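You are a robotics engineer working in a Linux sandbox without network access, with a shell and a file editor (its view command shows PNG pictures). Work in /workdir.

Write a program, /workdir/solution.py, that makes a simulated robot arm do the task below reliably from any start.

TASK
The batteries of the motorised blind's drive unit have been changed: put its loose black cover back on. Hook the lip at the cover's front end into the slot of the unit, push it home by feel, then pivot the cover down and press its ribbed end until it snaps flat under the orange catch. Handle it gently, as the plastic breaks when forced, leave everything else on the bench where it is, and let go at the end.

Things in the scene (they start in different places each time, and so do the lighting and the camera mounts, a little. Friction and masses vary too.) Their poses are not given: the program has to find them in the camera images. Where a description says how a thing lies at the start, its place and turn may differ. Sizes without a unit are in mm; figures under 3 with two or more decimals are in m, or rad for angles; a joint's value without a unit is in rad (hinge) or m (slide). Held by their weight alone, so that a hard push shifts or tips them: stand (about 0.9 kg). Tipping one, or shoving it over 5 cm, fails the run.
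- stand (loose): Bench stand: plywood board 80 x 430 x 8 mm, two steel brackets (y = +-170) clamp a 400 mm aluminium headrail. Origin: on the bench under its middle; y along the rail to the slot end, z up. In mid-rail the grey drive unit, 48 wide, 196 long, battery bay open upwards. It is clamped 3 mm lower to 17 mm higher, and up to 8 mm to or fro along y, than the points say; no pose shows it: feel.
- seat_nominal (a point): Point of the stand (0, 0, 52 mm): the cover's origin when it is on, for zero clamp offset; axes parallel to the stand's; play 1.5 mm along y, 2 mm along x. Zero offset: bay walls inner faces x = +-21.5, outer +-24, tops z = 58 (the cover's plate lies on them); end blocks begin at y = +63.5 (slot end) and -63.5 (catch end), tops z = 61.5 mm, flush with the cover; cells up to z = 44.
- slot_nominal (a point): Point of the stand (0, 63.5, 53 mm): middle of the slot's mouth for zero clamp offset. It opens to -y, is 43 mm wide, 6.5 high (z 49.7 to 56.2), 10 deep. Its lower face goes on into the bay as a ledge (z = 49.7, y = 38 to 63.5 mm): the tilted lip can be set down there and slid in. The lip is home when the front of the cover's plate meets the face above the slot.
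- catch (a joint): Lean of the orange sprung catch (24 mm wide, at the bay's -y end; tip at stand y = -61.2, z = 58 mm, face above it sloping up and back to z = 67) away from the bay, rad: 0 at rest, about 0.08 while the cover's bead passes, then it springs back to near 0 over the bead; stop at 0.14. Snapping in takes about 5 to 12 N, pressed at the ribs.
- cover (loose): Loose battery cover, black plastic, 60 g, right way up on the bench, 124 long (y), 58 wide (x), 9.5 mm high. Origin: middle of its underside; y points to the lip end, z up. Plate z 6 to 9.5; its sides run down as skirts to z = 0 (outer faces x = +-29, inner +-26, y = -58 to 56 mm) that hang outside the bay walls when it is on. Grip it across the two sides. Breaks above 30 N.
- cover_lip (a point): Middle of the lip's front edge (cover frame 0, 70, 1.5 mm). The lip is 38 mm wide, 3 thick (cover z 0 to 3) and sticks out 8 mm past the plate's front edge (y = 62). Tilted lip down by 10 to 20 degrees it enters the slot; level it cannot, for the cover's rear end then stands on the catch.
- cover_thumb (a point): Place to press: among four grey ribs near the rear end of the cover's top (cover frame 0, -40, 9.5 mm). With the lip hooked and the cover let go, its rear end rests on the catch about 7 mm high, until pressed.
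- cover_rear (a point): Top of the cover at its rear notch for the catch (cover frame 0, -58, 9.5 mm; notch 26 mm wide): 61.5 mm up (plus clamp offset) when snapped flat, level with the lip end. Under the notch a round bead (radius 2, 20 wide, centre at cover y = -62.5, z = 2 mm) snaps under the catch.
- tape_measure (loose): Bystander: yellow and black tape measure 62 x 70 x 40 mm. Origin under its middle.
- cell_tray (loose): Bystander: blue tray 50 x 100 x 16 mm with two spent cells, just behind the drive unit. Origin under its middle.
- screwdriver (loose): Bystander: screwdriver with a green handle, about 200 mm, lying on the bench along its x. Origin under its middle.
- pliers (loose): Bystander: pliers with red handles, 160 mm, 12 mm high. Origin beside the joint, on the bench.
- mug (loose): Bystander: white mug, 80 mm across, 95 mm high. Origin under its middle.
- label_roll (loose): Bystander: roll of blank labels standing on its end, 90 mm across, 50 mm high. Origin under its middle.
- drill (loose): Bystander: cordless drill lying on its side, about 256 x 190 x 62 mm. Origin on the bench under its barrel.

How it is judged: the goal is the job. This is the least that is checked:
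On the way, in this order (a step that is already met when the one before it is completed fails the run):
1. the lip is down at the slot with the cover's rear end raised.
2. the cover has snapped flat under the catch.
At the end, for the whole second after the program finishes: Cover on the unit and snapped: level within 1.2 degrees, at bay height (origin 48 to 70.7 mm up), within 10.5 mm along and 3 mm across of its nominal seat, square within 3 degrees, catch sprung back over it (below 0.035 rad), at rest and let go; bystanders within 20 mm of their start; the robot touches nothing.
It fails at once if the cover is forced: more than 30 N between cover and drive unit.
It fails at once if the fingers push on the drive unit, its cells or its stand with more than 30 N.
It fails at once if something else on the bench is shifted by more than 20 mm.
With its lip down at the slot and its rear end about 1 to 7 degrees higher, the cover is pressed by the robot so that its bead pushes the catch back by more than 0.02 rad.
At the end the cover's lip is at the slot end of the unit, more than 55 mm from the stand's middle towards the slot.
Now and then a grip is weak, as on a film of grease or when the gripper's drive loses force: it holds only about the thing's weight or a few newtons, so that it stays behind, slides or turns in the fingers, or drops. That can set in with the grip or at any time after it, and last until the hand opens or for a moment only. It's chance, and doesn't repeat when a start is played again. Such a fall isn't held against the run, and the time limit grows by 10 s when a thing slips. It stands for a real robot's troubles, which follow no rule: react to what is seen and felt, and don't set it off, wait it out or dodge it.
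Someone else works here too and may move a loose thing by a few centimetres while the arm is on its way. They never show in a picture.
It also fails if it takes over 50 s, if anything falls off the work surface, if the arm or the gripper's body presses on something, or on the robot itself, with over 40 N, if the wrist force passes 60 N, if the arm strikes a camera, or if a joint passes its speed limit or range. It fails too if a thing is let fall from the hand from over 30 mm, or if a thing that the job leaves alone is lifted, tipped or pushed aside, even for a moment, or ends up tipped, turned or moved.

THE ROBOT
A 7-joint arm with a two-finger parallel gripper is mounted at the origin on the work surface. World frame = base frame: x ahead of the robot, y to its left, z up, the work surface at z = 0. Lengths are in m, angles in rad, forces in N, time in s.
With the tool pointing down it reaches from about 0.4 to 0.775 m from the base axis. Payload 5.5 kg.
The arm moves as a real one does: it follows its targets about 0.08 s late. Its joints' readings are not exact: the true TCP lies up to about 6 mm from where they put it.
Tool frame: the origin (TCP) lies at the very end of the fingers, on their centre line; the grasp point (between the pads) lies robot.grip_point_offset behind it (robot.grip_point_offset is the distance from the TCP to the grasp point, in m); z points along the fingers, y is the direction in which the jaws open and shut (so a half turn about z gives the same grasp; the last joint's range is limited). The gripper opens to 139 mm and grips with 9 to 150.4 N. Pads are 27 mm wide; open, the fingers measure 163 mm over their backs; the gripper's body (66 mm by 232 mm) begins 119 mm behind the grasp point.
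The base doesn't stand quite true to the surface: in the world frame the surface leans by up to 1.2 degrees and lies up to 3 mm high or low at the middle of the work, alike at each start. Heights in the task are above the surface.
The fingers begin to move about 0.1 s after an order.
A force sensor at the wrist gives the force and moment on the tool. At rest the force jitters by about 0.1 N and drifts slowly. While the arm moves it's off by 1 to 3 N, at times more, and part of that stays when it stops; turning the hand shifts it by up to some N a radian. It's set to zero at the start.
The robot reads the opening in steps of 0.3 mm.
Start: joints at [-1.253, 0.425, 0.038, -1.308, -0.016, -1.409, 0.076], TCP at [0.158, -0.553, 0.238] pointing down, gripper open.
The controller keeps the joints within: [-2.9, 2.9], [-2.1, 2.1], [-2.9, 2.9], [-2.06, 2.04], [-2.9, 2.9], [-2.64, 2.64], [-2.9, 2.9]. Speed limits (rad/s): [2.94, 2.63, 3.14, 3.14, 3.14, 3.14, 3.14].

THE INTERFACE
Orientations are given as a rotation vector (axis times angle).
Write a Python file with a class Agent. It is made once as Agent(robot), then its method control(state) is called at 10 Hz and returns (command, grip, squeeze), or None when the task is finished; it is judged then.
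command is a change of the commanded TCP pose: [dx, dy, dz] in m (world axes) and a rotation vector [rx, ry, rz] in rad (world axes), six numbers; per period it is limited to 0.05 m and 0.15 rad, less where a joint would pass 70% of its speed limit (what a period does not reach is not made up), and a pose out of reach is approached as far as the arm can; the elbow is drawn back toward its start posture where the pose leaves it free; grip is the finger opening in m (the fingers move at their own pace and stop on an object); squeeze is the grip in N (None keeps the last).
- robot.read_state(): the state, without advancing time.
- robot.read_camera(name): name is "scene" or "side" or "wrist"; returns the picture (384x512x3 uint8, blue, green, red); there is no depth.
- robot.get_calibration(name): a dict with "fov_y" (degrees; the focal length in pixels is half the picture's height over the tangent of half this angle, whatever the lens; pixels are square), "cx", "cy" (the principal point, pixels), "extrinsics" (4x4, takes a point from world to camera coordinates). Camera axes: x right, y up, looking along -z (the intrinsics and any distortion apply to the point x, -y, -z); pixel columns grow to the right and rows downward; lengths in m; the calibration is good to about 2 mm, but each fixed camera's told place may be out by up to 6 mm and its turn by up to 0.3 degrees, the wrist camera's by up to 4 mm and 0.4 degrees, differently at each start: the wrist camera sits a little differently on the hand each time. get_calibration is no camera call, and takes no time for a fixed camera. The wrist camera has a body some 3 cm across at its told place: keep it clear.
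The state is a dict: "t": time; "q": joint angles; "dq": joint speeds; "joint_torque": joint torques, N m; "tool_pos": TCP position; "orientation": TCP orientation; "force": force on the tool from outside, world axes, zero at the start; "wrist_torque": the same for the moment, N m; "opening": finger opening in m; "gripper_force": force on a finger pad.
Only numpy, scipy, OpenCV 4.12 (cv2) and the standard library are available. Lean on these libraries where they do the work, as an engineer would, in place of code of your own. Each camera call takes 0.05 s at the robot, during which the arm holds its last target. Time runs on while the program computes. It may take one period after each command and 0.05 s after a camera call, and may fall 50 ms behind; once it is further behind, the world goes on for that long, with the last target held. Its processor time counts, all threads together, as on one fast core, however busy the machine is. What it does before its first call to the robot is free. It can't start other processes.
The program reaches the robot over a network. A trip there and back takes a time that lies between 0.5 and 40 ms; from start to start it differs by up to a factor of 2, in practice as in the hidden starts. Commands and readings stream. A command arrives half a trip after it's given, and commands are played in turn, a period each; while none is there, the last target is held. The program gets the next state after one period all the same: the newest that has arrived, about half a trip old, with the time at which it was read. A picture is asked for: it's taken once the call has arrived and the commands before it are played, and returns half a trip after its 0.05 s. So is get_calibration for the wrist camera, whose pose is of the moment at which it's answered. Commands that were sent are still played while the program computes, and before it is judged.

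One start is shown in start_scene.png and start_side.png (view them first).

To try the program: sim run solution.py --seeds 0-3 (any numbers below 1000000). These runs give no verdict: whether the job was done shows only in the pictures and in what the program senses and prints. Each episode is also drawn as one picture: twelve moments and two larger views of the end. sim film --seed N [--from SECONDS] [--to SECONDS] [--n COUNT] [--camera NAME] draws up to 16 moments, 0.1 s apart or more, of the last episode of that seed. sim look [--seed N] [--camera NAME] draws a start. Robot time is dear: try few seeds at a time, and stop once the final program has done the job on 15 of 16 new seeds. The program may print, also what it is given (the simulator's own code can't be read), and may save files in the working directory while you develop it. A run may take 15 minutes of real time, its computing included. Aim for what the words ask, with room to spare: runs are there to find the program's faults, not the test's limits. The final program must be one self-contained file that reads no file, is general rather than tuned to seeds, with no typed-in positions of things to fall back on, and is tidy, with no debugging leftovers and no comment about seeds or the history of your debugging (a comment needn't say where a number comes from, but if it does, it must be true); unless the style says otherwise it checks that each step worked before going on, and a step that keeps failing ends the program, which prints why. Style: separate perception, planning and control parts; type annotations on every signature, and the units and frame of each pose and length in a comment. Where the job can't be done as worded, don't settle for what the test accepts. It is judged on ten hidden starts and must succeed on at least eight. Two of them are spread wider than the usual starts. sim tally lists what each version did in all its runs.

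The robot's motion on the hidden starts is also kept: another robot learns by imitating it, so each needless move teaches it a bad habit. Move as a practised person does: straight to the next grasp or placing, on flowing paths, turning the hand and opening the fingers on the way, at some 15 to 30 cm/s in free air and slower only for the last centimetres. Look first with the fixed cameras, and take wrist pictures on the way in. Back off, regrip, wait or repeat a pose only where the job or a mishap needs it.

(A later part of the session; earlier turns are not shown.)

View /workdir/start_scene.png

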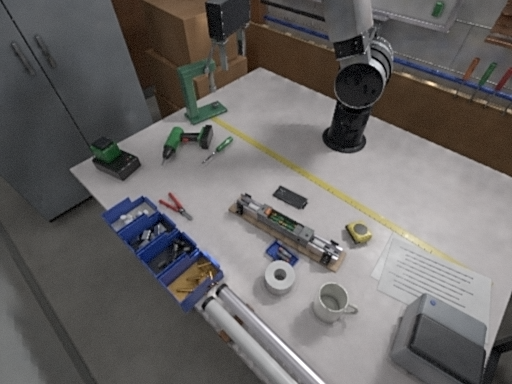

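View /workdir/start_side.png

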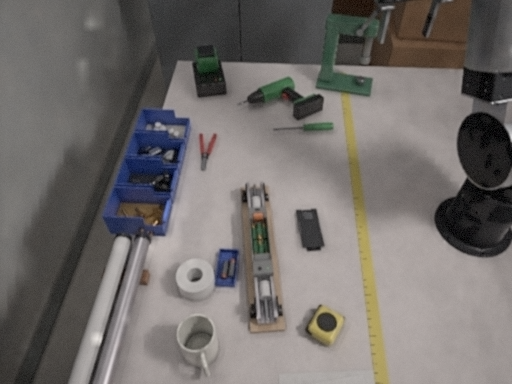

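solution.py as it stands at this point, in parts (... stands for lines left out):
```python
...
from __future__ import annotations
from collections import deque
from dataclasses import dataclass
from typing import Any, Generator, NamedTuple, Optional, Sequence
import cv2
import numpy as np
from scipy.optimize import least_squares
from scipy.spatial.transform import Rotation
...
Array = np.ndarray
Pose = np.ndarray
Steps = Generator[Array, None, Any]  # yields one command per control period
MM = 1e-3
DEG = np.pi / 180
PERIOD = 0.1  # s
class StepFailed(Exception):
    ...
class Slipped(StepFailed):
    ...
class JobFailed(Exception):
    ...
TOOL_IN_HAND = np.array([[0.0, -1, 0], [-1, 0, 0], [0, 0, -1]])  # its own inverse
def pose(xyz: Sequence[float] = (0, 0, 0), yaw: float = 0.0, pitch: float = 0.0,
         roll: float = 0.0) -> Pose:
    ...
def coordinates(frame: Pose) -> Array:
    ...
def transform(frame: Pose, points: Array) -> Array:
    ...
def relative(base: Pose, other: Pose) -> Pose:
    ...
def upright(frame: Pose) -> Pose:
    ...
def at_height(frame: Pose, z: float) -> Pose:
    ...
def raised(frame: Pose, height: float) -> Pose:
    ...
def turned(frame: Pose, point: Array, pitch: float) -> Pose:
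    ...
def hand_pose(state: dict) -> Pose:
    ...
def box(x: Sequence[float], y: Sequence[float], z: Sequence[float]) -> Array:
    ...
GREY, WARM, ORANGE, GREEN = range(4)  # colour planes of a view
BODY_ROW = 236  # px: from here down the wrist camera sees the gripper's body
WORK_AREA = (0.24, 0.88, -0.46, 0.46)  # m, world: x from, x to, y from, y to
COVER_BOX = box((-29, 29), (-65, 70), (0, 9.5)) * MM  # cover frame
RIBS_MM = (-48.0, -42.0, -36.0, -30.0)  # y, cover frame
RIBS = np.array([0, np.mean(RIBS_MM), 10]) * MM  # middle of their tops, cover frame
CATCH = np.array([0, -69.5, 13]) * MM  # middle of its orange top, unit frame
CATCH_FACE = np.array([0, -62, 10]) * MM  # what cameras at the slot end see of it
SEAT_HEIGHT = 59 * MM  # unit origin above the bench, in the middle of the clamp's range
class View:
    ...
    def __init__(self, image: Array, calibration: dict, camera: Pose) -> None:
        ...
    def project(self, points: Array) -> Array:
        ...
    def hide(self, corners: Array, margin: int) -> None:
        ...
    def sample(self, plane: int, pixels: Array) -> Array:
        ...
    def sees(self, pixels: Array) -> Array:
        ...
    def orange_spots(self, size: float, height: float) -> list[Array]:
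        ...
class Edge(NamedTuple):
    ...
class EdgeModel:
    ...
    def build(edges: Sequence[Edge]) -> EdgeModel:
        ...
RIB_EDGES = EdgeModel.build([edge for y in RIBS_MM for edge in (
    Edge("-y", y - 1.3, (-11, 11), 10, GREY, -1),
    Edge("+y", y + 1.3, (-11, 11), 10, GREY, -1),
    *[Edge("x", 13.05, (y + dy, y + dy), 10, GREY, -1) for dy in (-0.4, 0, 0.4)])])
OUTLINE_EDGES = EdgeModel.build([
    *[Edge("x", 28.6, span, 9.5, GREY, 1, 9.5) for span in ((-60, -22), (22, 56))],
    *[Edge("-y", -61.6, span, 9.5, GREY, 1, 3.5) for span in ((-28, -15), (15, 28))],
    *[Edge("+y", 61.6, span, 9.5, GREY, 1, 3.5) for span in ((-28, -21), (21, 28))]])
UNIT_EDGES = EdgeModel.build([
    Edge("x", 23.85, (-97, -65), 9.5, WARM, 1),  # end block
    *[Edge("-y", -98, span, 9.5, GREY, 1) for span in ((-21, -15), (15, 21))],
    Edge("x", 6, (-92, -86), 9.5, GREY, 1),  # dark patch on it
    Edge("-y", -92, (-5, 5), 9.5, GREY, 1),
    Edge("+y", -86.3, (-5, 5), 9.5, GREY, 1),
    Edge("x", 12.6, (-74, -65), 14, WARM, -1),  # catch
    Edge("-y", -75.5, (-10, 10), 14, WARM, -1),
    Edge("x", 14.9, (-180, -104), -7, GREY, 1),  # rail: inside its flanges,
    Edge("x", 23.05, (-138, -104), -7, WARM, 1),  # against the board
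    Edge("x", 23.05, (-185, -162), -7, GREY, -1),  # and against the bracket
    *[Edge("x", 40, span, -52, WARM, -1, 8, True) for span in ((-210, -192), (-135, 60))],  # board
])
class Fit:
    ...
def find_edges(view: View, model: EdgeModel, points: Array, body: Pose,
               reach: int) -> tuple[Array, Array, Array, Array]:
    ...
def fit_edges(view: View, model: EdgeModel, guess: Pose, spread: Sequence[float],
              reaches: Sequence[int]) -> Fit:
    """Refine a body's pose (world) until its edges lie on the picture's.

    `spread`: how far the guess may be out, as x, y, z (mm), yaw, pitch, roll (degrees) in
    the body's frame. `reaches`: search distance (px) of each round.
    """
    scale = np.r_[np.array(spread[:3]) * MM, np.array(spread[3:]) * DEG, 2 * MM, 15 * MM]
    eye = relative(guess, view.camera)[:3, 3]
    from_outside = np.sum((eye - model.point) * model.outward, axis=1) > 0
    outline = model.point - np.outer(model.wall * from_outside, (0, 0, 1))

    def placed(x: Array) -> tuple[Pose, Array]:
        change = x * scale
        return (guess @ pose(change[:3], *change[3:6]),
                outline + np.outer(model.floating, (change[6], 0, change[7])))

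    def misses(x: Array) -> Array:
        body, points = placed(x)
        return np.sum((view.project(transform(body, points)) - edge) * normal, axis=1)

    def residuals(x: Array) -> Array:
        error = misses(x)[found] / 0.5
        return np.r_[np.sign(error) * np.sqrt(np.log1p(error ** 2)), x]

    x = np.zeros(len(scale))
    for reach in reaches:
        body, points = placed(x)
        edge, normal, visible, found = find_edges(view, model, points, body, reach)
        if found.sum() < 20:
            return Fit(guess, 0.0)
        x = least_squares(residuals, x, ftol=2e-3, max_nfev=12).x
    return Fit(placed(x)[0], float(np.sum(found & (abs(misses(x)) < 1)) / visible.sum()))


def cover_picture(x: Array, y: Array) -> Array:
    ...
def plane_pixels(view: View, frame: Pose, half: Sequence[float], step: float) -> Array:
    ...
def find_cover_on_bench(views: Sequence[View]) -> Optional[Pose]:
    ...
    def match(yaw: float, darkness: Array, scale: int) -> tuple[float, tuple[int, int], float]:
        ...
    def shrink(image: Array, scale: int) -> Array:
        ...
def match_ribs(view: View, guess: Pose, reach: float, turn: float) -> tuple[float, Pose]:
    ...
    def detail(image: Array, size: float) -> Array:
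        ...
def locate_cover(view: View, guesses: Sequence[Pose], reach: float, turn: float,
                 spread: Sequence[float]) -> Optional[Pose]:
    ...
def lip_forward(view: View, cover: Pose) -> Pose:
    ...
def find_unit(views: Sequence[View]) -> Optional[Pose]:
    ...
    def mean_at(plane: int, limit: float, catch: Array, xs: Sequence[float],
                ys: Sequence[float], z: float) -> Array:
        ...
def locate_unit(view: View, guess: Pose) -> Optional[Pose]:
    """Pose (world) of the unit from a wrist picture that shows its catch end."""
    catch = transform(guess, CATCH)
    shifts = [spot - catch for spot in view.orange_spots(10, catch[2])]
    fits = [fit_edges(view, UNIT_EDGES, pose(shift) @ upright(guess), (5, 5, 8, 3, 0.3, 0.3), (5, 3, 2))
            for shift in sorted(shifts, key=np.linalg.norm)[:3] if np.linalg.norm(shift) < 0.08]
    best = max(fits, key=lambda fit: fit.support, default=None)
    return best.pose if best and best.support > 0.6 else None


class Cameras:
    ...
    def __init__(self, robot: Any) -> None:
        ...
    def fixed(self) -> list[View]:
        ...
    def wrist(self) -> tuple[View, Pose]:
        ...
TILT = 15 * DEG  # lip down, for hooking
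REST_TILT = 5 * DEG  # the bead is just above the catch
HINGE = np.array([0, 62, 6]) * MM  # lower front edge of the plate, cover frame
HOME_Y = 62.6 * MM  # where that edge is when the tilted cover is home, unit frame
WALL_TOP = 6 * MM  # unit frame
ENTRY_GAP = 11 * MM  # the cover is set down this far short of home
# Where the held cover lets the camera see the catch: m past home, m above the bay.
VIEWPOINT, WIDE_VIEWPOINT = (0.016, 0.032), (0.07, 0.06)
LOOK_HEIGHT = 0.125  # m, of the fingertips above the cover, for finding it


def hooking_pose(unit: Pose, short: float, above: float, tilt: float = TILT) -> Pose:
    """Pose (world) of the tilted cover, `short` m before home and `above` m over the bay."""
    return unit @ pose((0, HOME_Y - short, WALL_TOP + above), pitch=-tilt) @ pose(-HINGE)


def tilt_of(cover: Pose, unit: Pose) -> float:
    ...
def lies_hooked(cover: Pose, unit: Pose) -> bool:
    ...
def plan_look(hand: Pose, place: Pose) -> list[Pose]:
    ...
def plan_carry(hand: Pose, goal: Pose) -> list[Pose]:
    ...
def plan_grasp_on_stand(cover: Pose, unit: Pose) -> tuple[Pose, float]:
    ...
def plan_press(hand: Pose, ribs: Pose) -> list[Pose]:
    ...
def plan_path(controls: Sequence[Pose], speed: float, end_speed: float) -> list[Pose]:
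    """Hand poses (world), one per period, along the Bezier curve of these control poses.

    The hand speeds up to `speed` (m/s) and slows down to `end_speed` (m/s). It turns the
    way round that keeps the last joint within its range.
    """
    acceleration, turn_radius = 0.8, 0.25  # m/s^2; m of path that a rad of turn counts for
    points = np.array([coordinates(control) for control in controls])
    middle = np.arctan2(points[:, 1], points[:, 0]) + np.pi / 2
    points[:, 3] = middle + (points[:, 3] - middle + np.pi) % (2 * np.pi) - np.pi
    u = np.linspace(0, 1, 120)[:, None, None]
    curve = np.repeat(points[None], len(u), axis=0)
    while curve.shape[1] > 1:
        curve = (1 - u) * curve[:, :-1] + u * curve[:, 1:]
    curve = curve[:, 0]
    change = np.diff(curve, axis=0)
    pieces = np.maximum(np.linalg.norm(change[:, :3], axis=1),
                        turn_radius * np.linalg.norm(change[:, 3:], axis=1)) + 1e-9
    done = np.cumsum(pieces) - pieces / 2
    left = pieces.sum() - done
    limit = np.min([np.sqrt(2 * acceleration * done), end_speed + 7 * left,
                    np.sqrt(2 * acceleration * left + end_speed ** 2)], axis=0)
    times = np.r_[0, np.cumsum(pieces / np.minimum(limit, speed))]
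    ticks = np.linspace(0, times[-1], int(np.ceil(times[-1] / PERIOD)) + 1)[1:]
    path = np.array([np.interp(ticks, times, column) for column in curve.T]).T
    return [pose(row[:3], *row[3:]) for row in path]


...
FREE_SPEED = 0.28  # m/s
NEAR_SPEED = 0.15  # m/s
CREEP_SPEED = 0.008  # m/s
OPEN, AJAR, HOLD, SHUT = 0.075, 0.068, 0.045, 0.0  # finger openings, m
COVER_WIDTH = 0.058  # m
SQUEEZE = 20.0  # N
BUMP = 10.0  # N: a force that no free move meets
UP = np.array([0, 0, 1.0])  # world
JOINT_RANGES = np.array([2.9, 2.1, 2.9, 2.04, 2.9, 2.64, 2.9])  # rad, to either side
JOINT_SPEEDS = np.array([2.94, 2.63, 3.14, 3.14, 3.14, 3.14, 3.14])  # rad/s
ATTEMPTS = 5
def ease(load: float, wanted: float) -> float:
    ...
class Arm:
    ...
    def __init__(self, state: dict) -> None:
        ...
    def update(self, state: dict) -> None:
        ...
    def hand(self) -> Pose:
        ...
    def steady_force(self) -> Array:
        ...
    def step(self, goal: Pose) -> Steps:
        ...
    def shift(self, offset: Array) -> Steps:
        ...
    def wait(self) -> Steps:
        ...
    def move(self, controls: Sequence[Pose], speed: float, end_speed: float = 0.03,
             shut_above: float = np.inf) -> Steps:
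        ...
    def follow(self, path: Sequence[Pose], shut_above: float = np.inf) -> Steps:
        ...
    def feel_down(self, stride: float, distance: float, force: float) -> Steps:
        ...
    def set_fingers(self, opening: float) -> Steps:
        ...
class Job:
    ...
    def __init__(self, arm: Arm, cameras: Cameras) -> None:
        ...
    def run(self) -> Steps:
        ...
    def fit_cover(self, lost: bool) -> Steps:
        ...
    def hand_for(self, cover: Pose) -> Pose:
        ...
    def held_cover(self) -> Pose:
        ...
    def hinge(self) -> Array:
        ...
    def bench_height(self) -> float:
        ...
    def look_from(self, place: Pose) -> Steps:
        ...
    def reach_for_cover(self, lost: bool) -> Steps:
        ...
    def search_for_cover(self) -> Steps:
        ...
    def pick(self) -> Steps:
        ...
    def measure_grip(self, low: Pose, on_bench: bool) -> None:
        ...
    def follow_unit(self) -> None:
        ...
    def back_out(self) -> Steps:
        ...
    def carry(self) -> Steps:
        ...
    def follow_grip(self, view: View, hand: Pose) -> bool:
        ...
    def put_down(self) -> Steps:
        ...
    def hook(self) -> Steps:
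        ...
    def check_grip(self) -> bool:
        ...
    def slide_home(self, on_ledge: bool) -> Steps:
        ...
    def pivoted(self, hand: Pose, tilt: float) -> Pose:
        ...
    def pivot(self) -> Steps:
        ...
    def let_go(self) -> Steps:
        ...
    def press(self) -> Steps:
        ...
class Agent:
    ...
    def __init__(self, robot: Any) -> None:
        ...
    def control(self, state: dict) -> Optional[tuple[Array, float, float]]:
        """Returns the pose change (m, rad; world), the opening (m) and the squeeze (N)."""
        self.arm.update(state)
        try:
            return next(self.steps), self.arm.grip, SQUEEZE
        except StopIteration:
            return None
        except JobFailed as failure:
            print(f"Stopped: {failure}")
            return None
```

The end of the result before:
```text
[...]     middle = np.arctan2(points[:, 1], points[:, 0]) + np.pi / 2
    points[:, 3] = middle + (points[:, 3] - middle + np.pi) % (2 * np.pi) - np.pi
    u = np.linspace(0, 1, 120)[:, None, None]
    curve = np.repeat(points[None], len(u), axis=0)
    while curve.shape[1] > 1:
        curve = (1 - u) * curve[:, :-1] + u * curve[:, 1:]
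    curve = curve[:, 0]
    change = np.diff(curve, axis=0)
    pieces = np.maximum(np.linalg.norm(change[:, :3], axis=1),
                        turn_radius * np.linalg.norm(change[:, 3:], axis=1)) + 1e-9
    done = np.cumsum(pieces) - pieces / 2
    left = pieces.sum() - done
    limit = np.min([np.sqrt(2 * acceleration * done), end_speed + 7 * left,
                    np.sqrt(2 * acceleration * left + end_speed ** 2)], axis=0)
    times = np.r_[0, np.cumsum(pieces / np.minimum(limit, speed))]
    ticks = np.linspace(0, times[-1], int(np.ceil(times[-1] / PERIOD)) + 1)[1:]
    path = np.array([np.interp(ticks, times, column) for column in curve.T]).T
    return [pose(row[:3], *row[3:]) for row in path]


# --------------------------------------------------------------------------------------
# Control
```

```bash
cd /workdir; python3 - <<'E'
exec(open('dev/ed.py').read())
rep("    middle = np.arctan2(points[:, 1], points[:, 0]) + np.pi / 2\n","    middle = np.arctan2(points[:, 1], points[:, 0]) + 70 * DEG  # of the headings it can take\n")
rep("above: float, tilt: float = TILT) -> Pose","above: float) -> Pose");rep("pitch=-tilt) @ pose(-HINGE)","pitch=-TILT) @ pose(-HINGE)")
rep('''    fits = [fit_edges(view, UNIT_EDGES, pose(shift) @ upright(guess), (5, 5, 8, 3, 0.3, 0.3), (5, 3, 2))
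''','''    spread = (5, 5, 8, 3, 0.3, 0.3)
    fits = [fit_edges(view, UNIT_EDGES, pose(shift) @ upright(guess), spread, (5, 3, 2))
''')
rep('''    scale = np.r_[np.array(spread[:3]) * MM''','''    # The last two unknowns move the floating edges sideways and up or down.
    scale = np.r_[np.array(spread[:3]) * MM''')
rep('''        except StopIteration:
''','''        except StopIteration:
            print("The cover is on.")
''')
rep("        rows = []\n",'        """Place a point about every 3 mm along each edge."""\n        rows = []\n')
save()
E
sim run solution.py --seeds 100-107 | cut -c1-200; sim run solution.py --seeds 108-115 | cut -c1-200
```

```text
seed 100: ran (16.29 s, 0.15 s of it while the program computed)
  peaks (forces smoothed over 0.04 s; joint_speed as a share of its limit): {'wrist_N': 18.47, 'joint_speed': 0.31}
  printed:
    The cover is on.
seed 101: ran (16.32 s, 0.17 s of it while the program computed)
  peaks (forces smoothed over 0.04 s; joint_speed as a share of its limit): {'wrist_N': 22.95, 'joint_speed': 0.31}
  printed:
    The cover is on.
seed 102: ran (15.71 s, 0.16 s of it while the program computed)
  peaks (forces smoothed over 0.04 s; joint_speed as a share of its limit): {'wrist_N': 16.92, 'joint_speed': 0.28}; upsets: ['cover was moved 26 mm at 2.6 s']
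  printed:
    The cover is on.
seed 103: ran (23.5 s, 0.44 s of it while the program computed)
  peaks (forces smoothed over 0.04 s; joint_speed as a share of its limit): {'wrist_N': 18.18, 'joint_speed': 0.29}; upsets: ['cover was moved 18 mm at 2.4 s']
  printed:
    Attempt 1: the cover turned in the fingers
    The cover is on.
seed 104: ran (16.09 s, 0.13 s of it while the program computed)
  peaks (forces smoothed over 0.04 s; joint_speed as a share of its limit): {'wrist_N': 14.71, 'joint_speed': 0.33}
  printed:
    The cover is on.
seed 105: ran (16.58 s, 0.15 s of it while the program computed)
  peaks (forces smoothed over 0.04 s; joint_speed as a share of its limit): {'wrist_N': 19.73, 'joint_speed': 0.28}; upsets: ['cover was moved 29 mm at 2.2 s']
  printed:
    The cover is on.
seed 106: ran (15.71 s, 0.18 s of it while the program computed)
  peaks (forces smoothed over 0.04 s; joint_speed as a share of its limit): {'wrist_N': 19.41, 'joint_speed': 0.29}
  printed:
    The cover is on.
seed 107: ran (16.21 s, 0.17 s of it while the program computed)
  peaks (forces smoothed over 0.04 s; joint_speed as a share of its limit): {'wrist_N': 24.51, 'joint_speed': 0.24}
  printed:
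    The cover is on.
seed 100 drawn, picture: /workdir/pics/film_68_100.png
seed 101 drawn, picture: /workdir/pics/film_68_101.png
seed 102 drawn, picture: /workdir/pics/film_68_102.png
seed 103 drawn, picture: /workdir/pics/film_68_103.png
seed 104 drawn, picture: /workdir/pics/film_68_104.png
seed 105 drawn, picture: /workdir/pics/film_68_105.png
seed 106 drawn, picture: /workdir/pics/film_68_106.png
seed 107 drawn, picture: /workdir/pics/film_68_107.png
8 run
seed 108: ran (15.22 s, 0.17 s of it while the program computed)
  peaks (forces smoothed over 0.04 s; joint_speed as a share of its limit): {'wrist_N': 21.74, 'joint_speed': 0.4}; upsets: ['cover was moved 27 mm at 1.6 s']
  printed:
    The cover is on.
seed 109: ran (15.8 s, 0.15 s of it while the program computed)
  peaks (forces smoothed over 0.04 s; joint_speed as a share of its limit): {'wrist_N': 18.11, 'joint_speed': 0.29}
  printed:
    The cover is on.
seed 110: ran (17.08 s, 0.16 s of it while the program computed)
  peaks (forces smoothed over 0.04 s; joint_speed as a share of its limit): {'wrist_N': 24.69, 'joint_speed': 0.3}
  printed:
    The cover is on.
seed 111: ran (16.47 s, 0.33 s of it while the program computed)
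  peaks (forces smoothed over 0.04 s; joint_speed as a share of its limit): {'wrist_N': 18.08, 'joint_speed': 0.35}
  printed:
    The cover is on.
seed 112: ran (16.43 s, 0.12 s of it while the program computed)
  peaks (forces smoothed over 0.04 s; joint_speed as a share of its limit): {'wrist_N': 24.39, 'joint_speed': 0.35}
  printed:
    The cover is on.
seed 113: ran (17.94 s, 0.14 s of it while the program computed)
  peaks (forces smoothed over 0.04 s; joint_speed as a share of its limit): {'wrist_N': 18.16, 'joint_speed': 0.31}
  printed:
    The cover is on.
seed 114: ran (16.17 s, 0.16 s of it while the program computed)
  peaks (forces smoothed over 0.04 s; joint_speed as a share of its limit): {'wrist_N': 18.19, 'joint_speed': 0.26}
  printed:
    The cover is on.
seed 115: ran (15.21 s, 0.16 s of it while the program computed)
  peaks (forces smoothed over 0.04 s; joint_speed as a share of its limit): {'wrist_N': 20.48, 'joint_speed': 0.26}
  printed:
    The cover is on.
seed 108 drawn, picture: /workdir/pics/film_76_108.png
seed 109 drawn, picture: /workdir/pics/film_76_109.png
seed 110 drawn, picture: /workdir/pics/film_76_110.png
seed 111 drawn, picture: /workdir/pics/film_76_111.png
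seed 112 drawn, picture: /workdir/pics/film_76_112.png
seed 113 drawn, picture: /workdir/pics/film_76_113.png
seed 114 drawn, picture: /workdir/pics/film_76_114.png
seed 115 drawn, picture: /workdir/pics/film_76_115.png
8 run
```

```bash
cd /workdir; python3 - <<'E'
import cv2,glob,numpy as np
O=[]
for s in range(100,116):
    im=cv2.imread(glob.glob(f'pics/film_*_{s}.png')[0]);a=cv2.resize(im[815:965,235:335],None,fx=2.4,fy=2.4,interpolation=cv2.INTER_CUBIC)
    b=cv2.resize(im[800:1060,770:1010],(240,260));o=np.vstack([a,b]);cv2.putText(o,str(s),(2,16),0,.6,(255,0,0),2);O.append(o)
cv2.imwrite('dev/a.png',np.vstack([np.hstack(O[:8]),np.hstack(O[8:])]))
E
sim film --seed 103 --from 6.5 --to 14 --n 16 --camera wrist; sim tally | tail -25
```

View /workdir/dev/a.png

```text
picture: /workdir/pics/part_1_103.png
versions 1-10: 38 runs
version 11, dev_run14.py: 1 runs, on seeds 14; peak wrist force 24 N, highest fall 28 mm, largest shift of a thing to be left alone 0 mm
version 12, dev_run12.py: 1 runs, on seeds 12; peak wrist force 18 N, highest fall 16 mm, largest shift of a thing to be left alone 0 mm
version 13, dev_run13.py: 1 runs, on seeds 13; peak wrist force 24 N, highest fall 0 mm, largest shift of a thing to be left alone 0 mm
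version 14, dev_run15.py: 1 runs, on seeds 15; peak wrist force 14 N, highest fall 3 mm, largest shift of a thing to be left alone 0 mm
version 15, dev_run16.py: 1 runs, on seeds 16; peak wrist force 20 N, highest fall 7 mm, largest shift of a thing to be left alone 0 mm
version 16, dev_run.py: 12 runs, on seeds 20-31; peak wrist force 28 N, highest fall 5 mm, largest shift of a thing to be left alone 0 mm
version 17, dev_run.py: 1 runs, on seeds 21; peak wrist force 15 N, highest fall 0 mm, largest shift of a thing to be left alone 0 mm
version 18, dev_run.py: 1 runs, on seeds 21; peak wrist force 12 N, highest fall 0 mm, largest shift of a thing to be left alone 0 mm
version 19, dev_run.py: 1 runs, on seeds 21; peak wrist force 9 N, highest fall 0 mm, largest shift of a thing to be left alone 0 mm
version 20, dev_run.py: 1 runs, on seeds 40; peak wrist force 14 N, highest fall 0 mm, largest shift of a thing to be left alone 0 mm
version 21, dev_run.py: 1 runs, on seeds 41; peak wrist force 26 N, highest fall 2 mm, largest shift of a thing to be left alone 0 mm
version 22, solution.py as it stands: 16 runs, on seeds 100-115; peak wrist force 25 N, highest fall 0 mm, largest shift of a thing to be left alone 0 mm
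```

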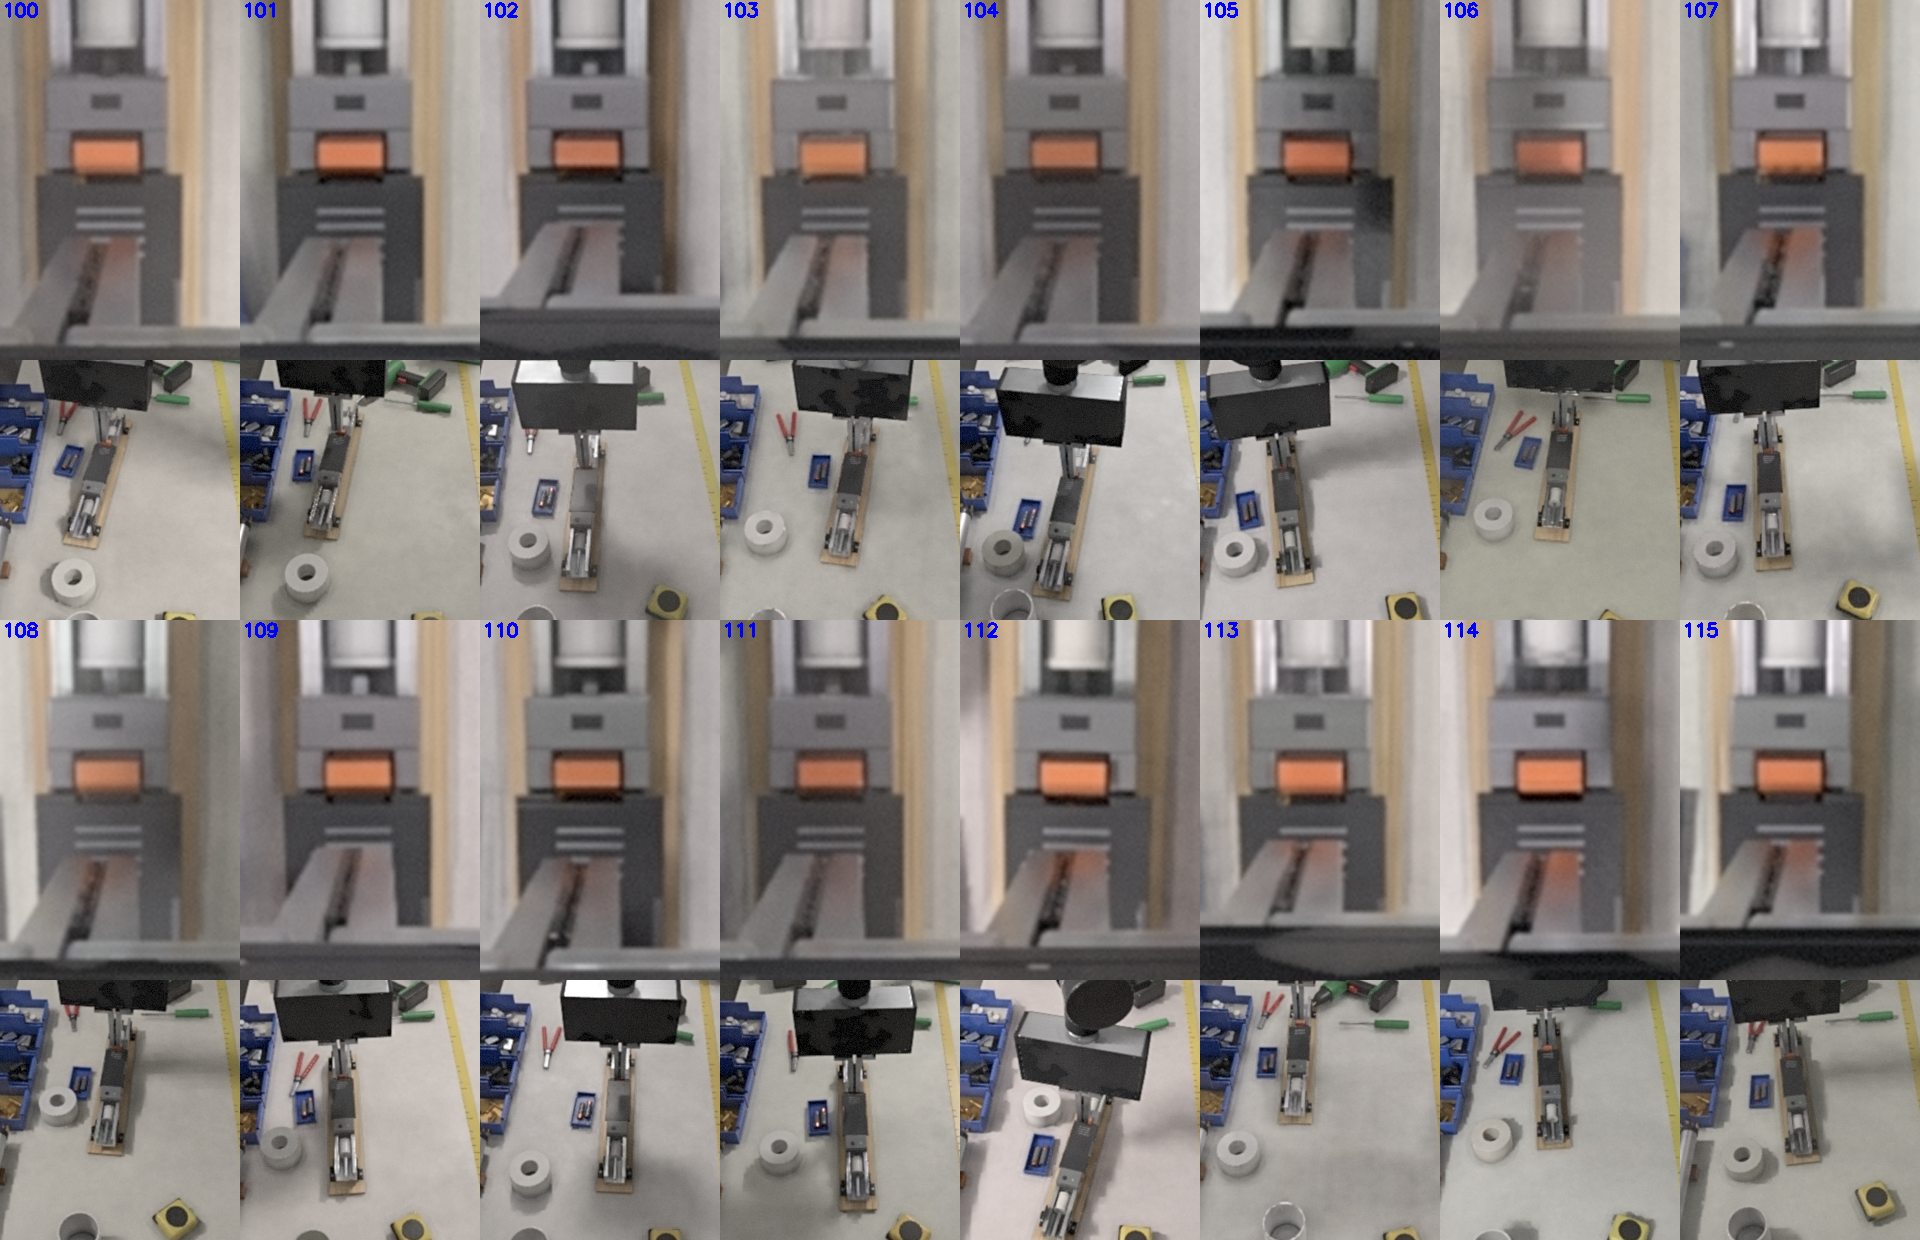

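View /workdir/pics/part_1_103.png

```bash
cd /workdir; mv dev_run*.py probe*.py dev/; rm -rf __pycache__; ls; grep -n -i -E "seed|debug|open\(|pickle" solution.py; awk 'length>100' solution.py; wc -l solution.py
```

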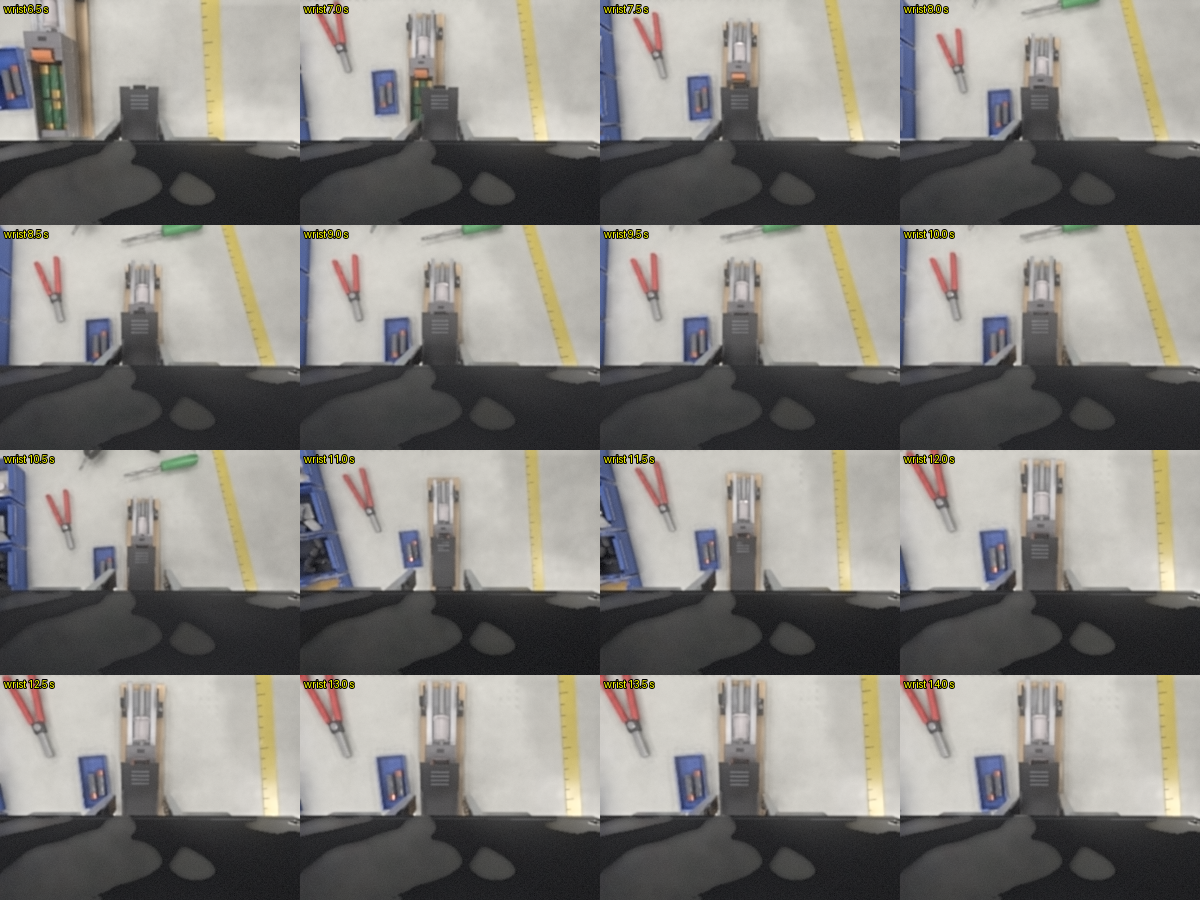

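```text
dev
pics
solution.py
start_scene.png
start_side.png
1029 solution.py
```

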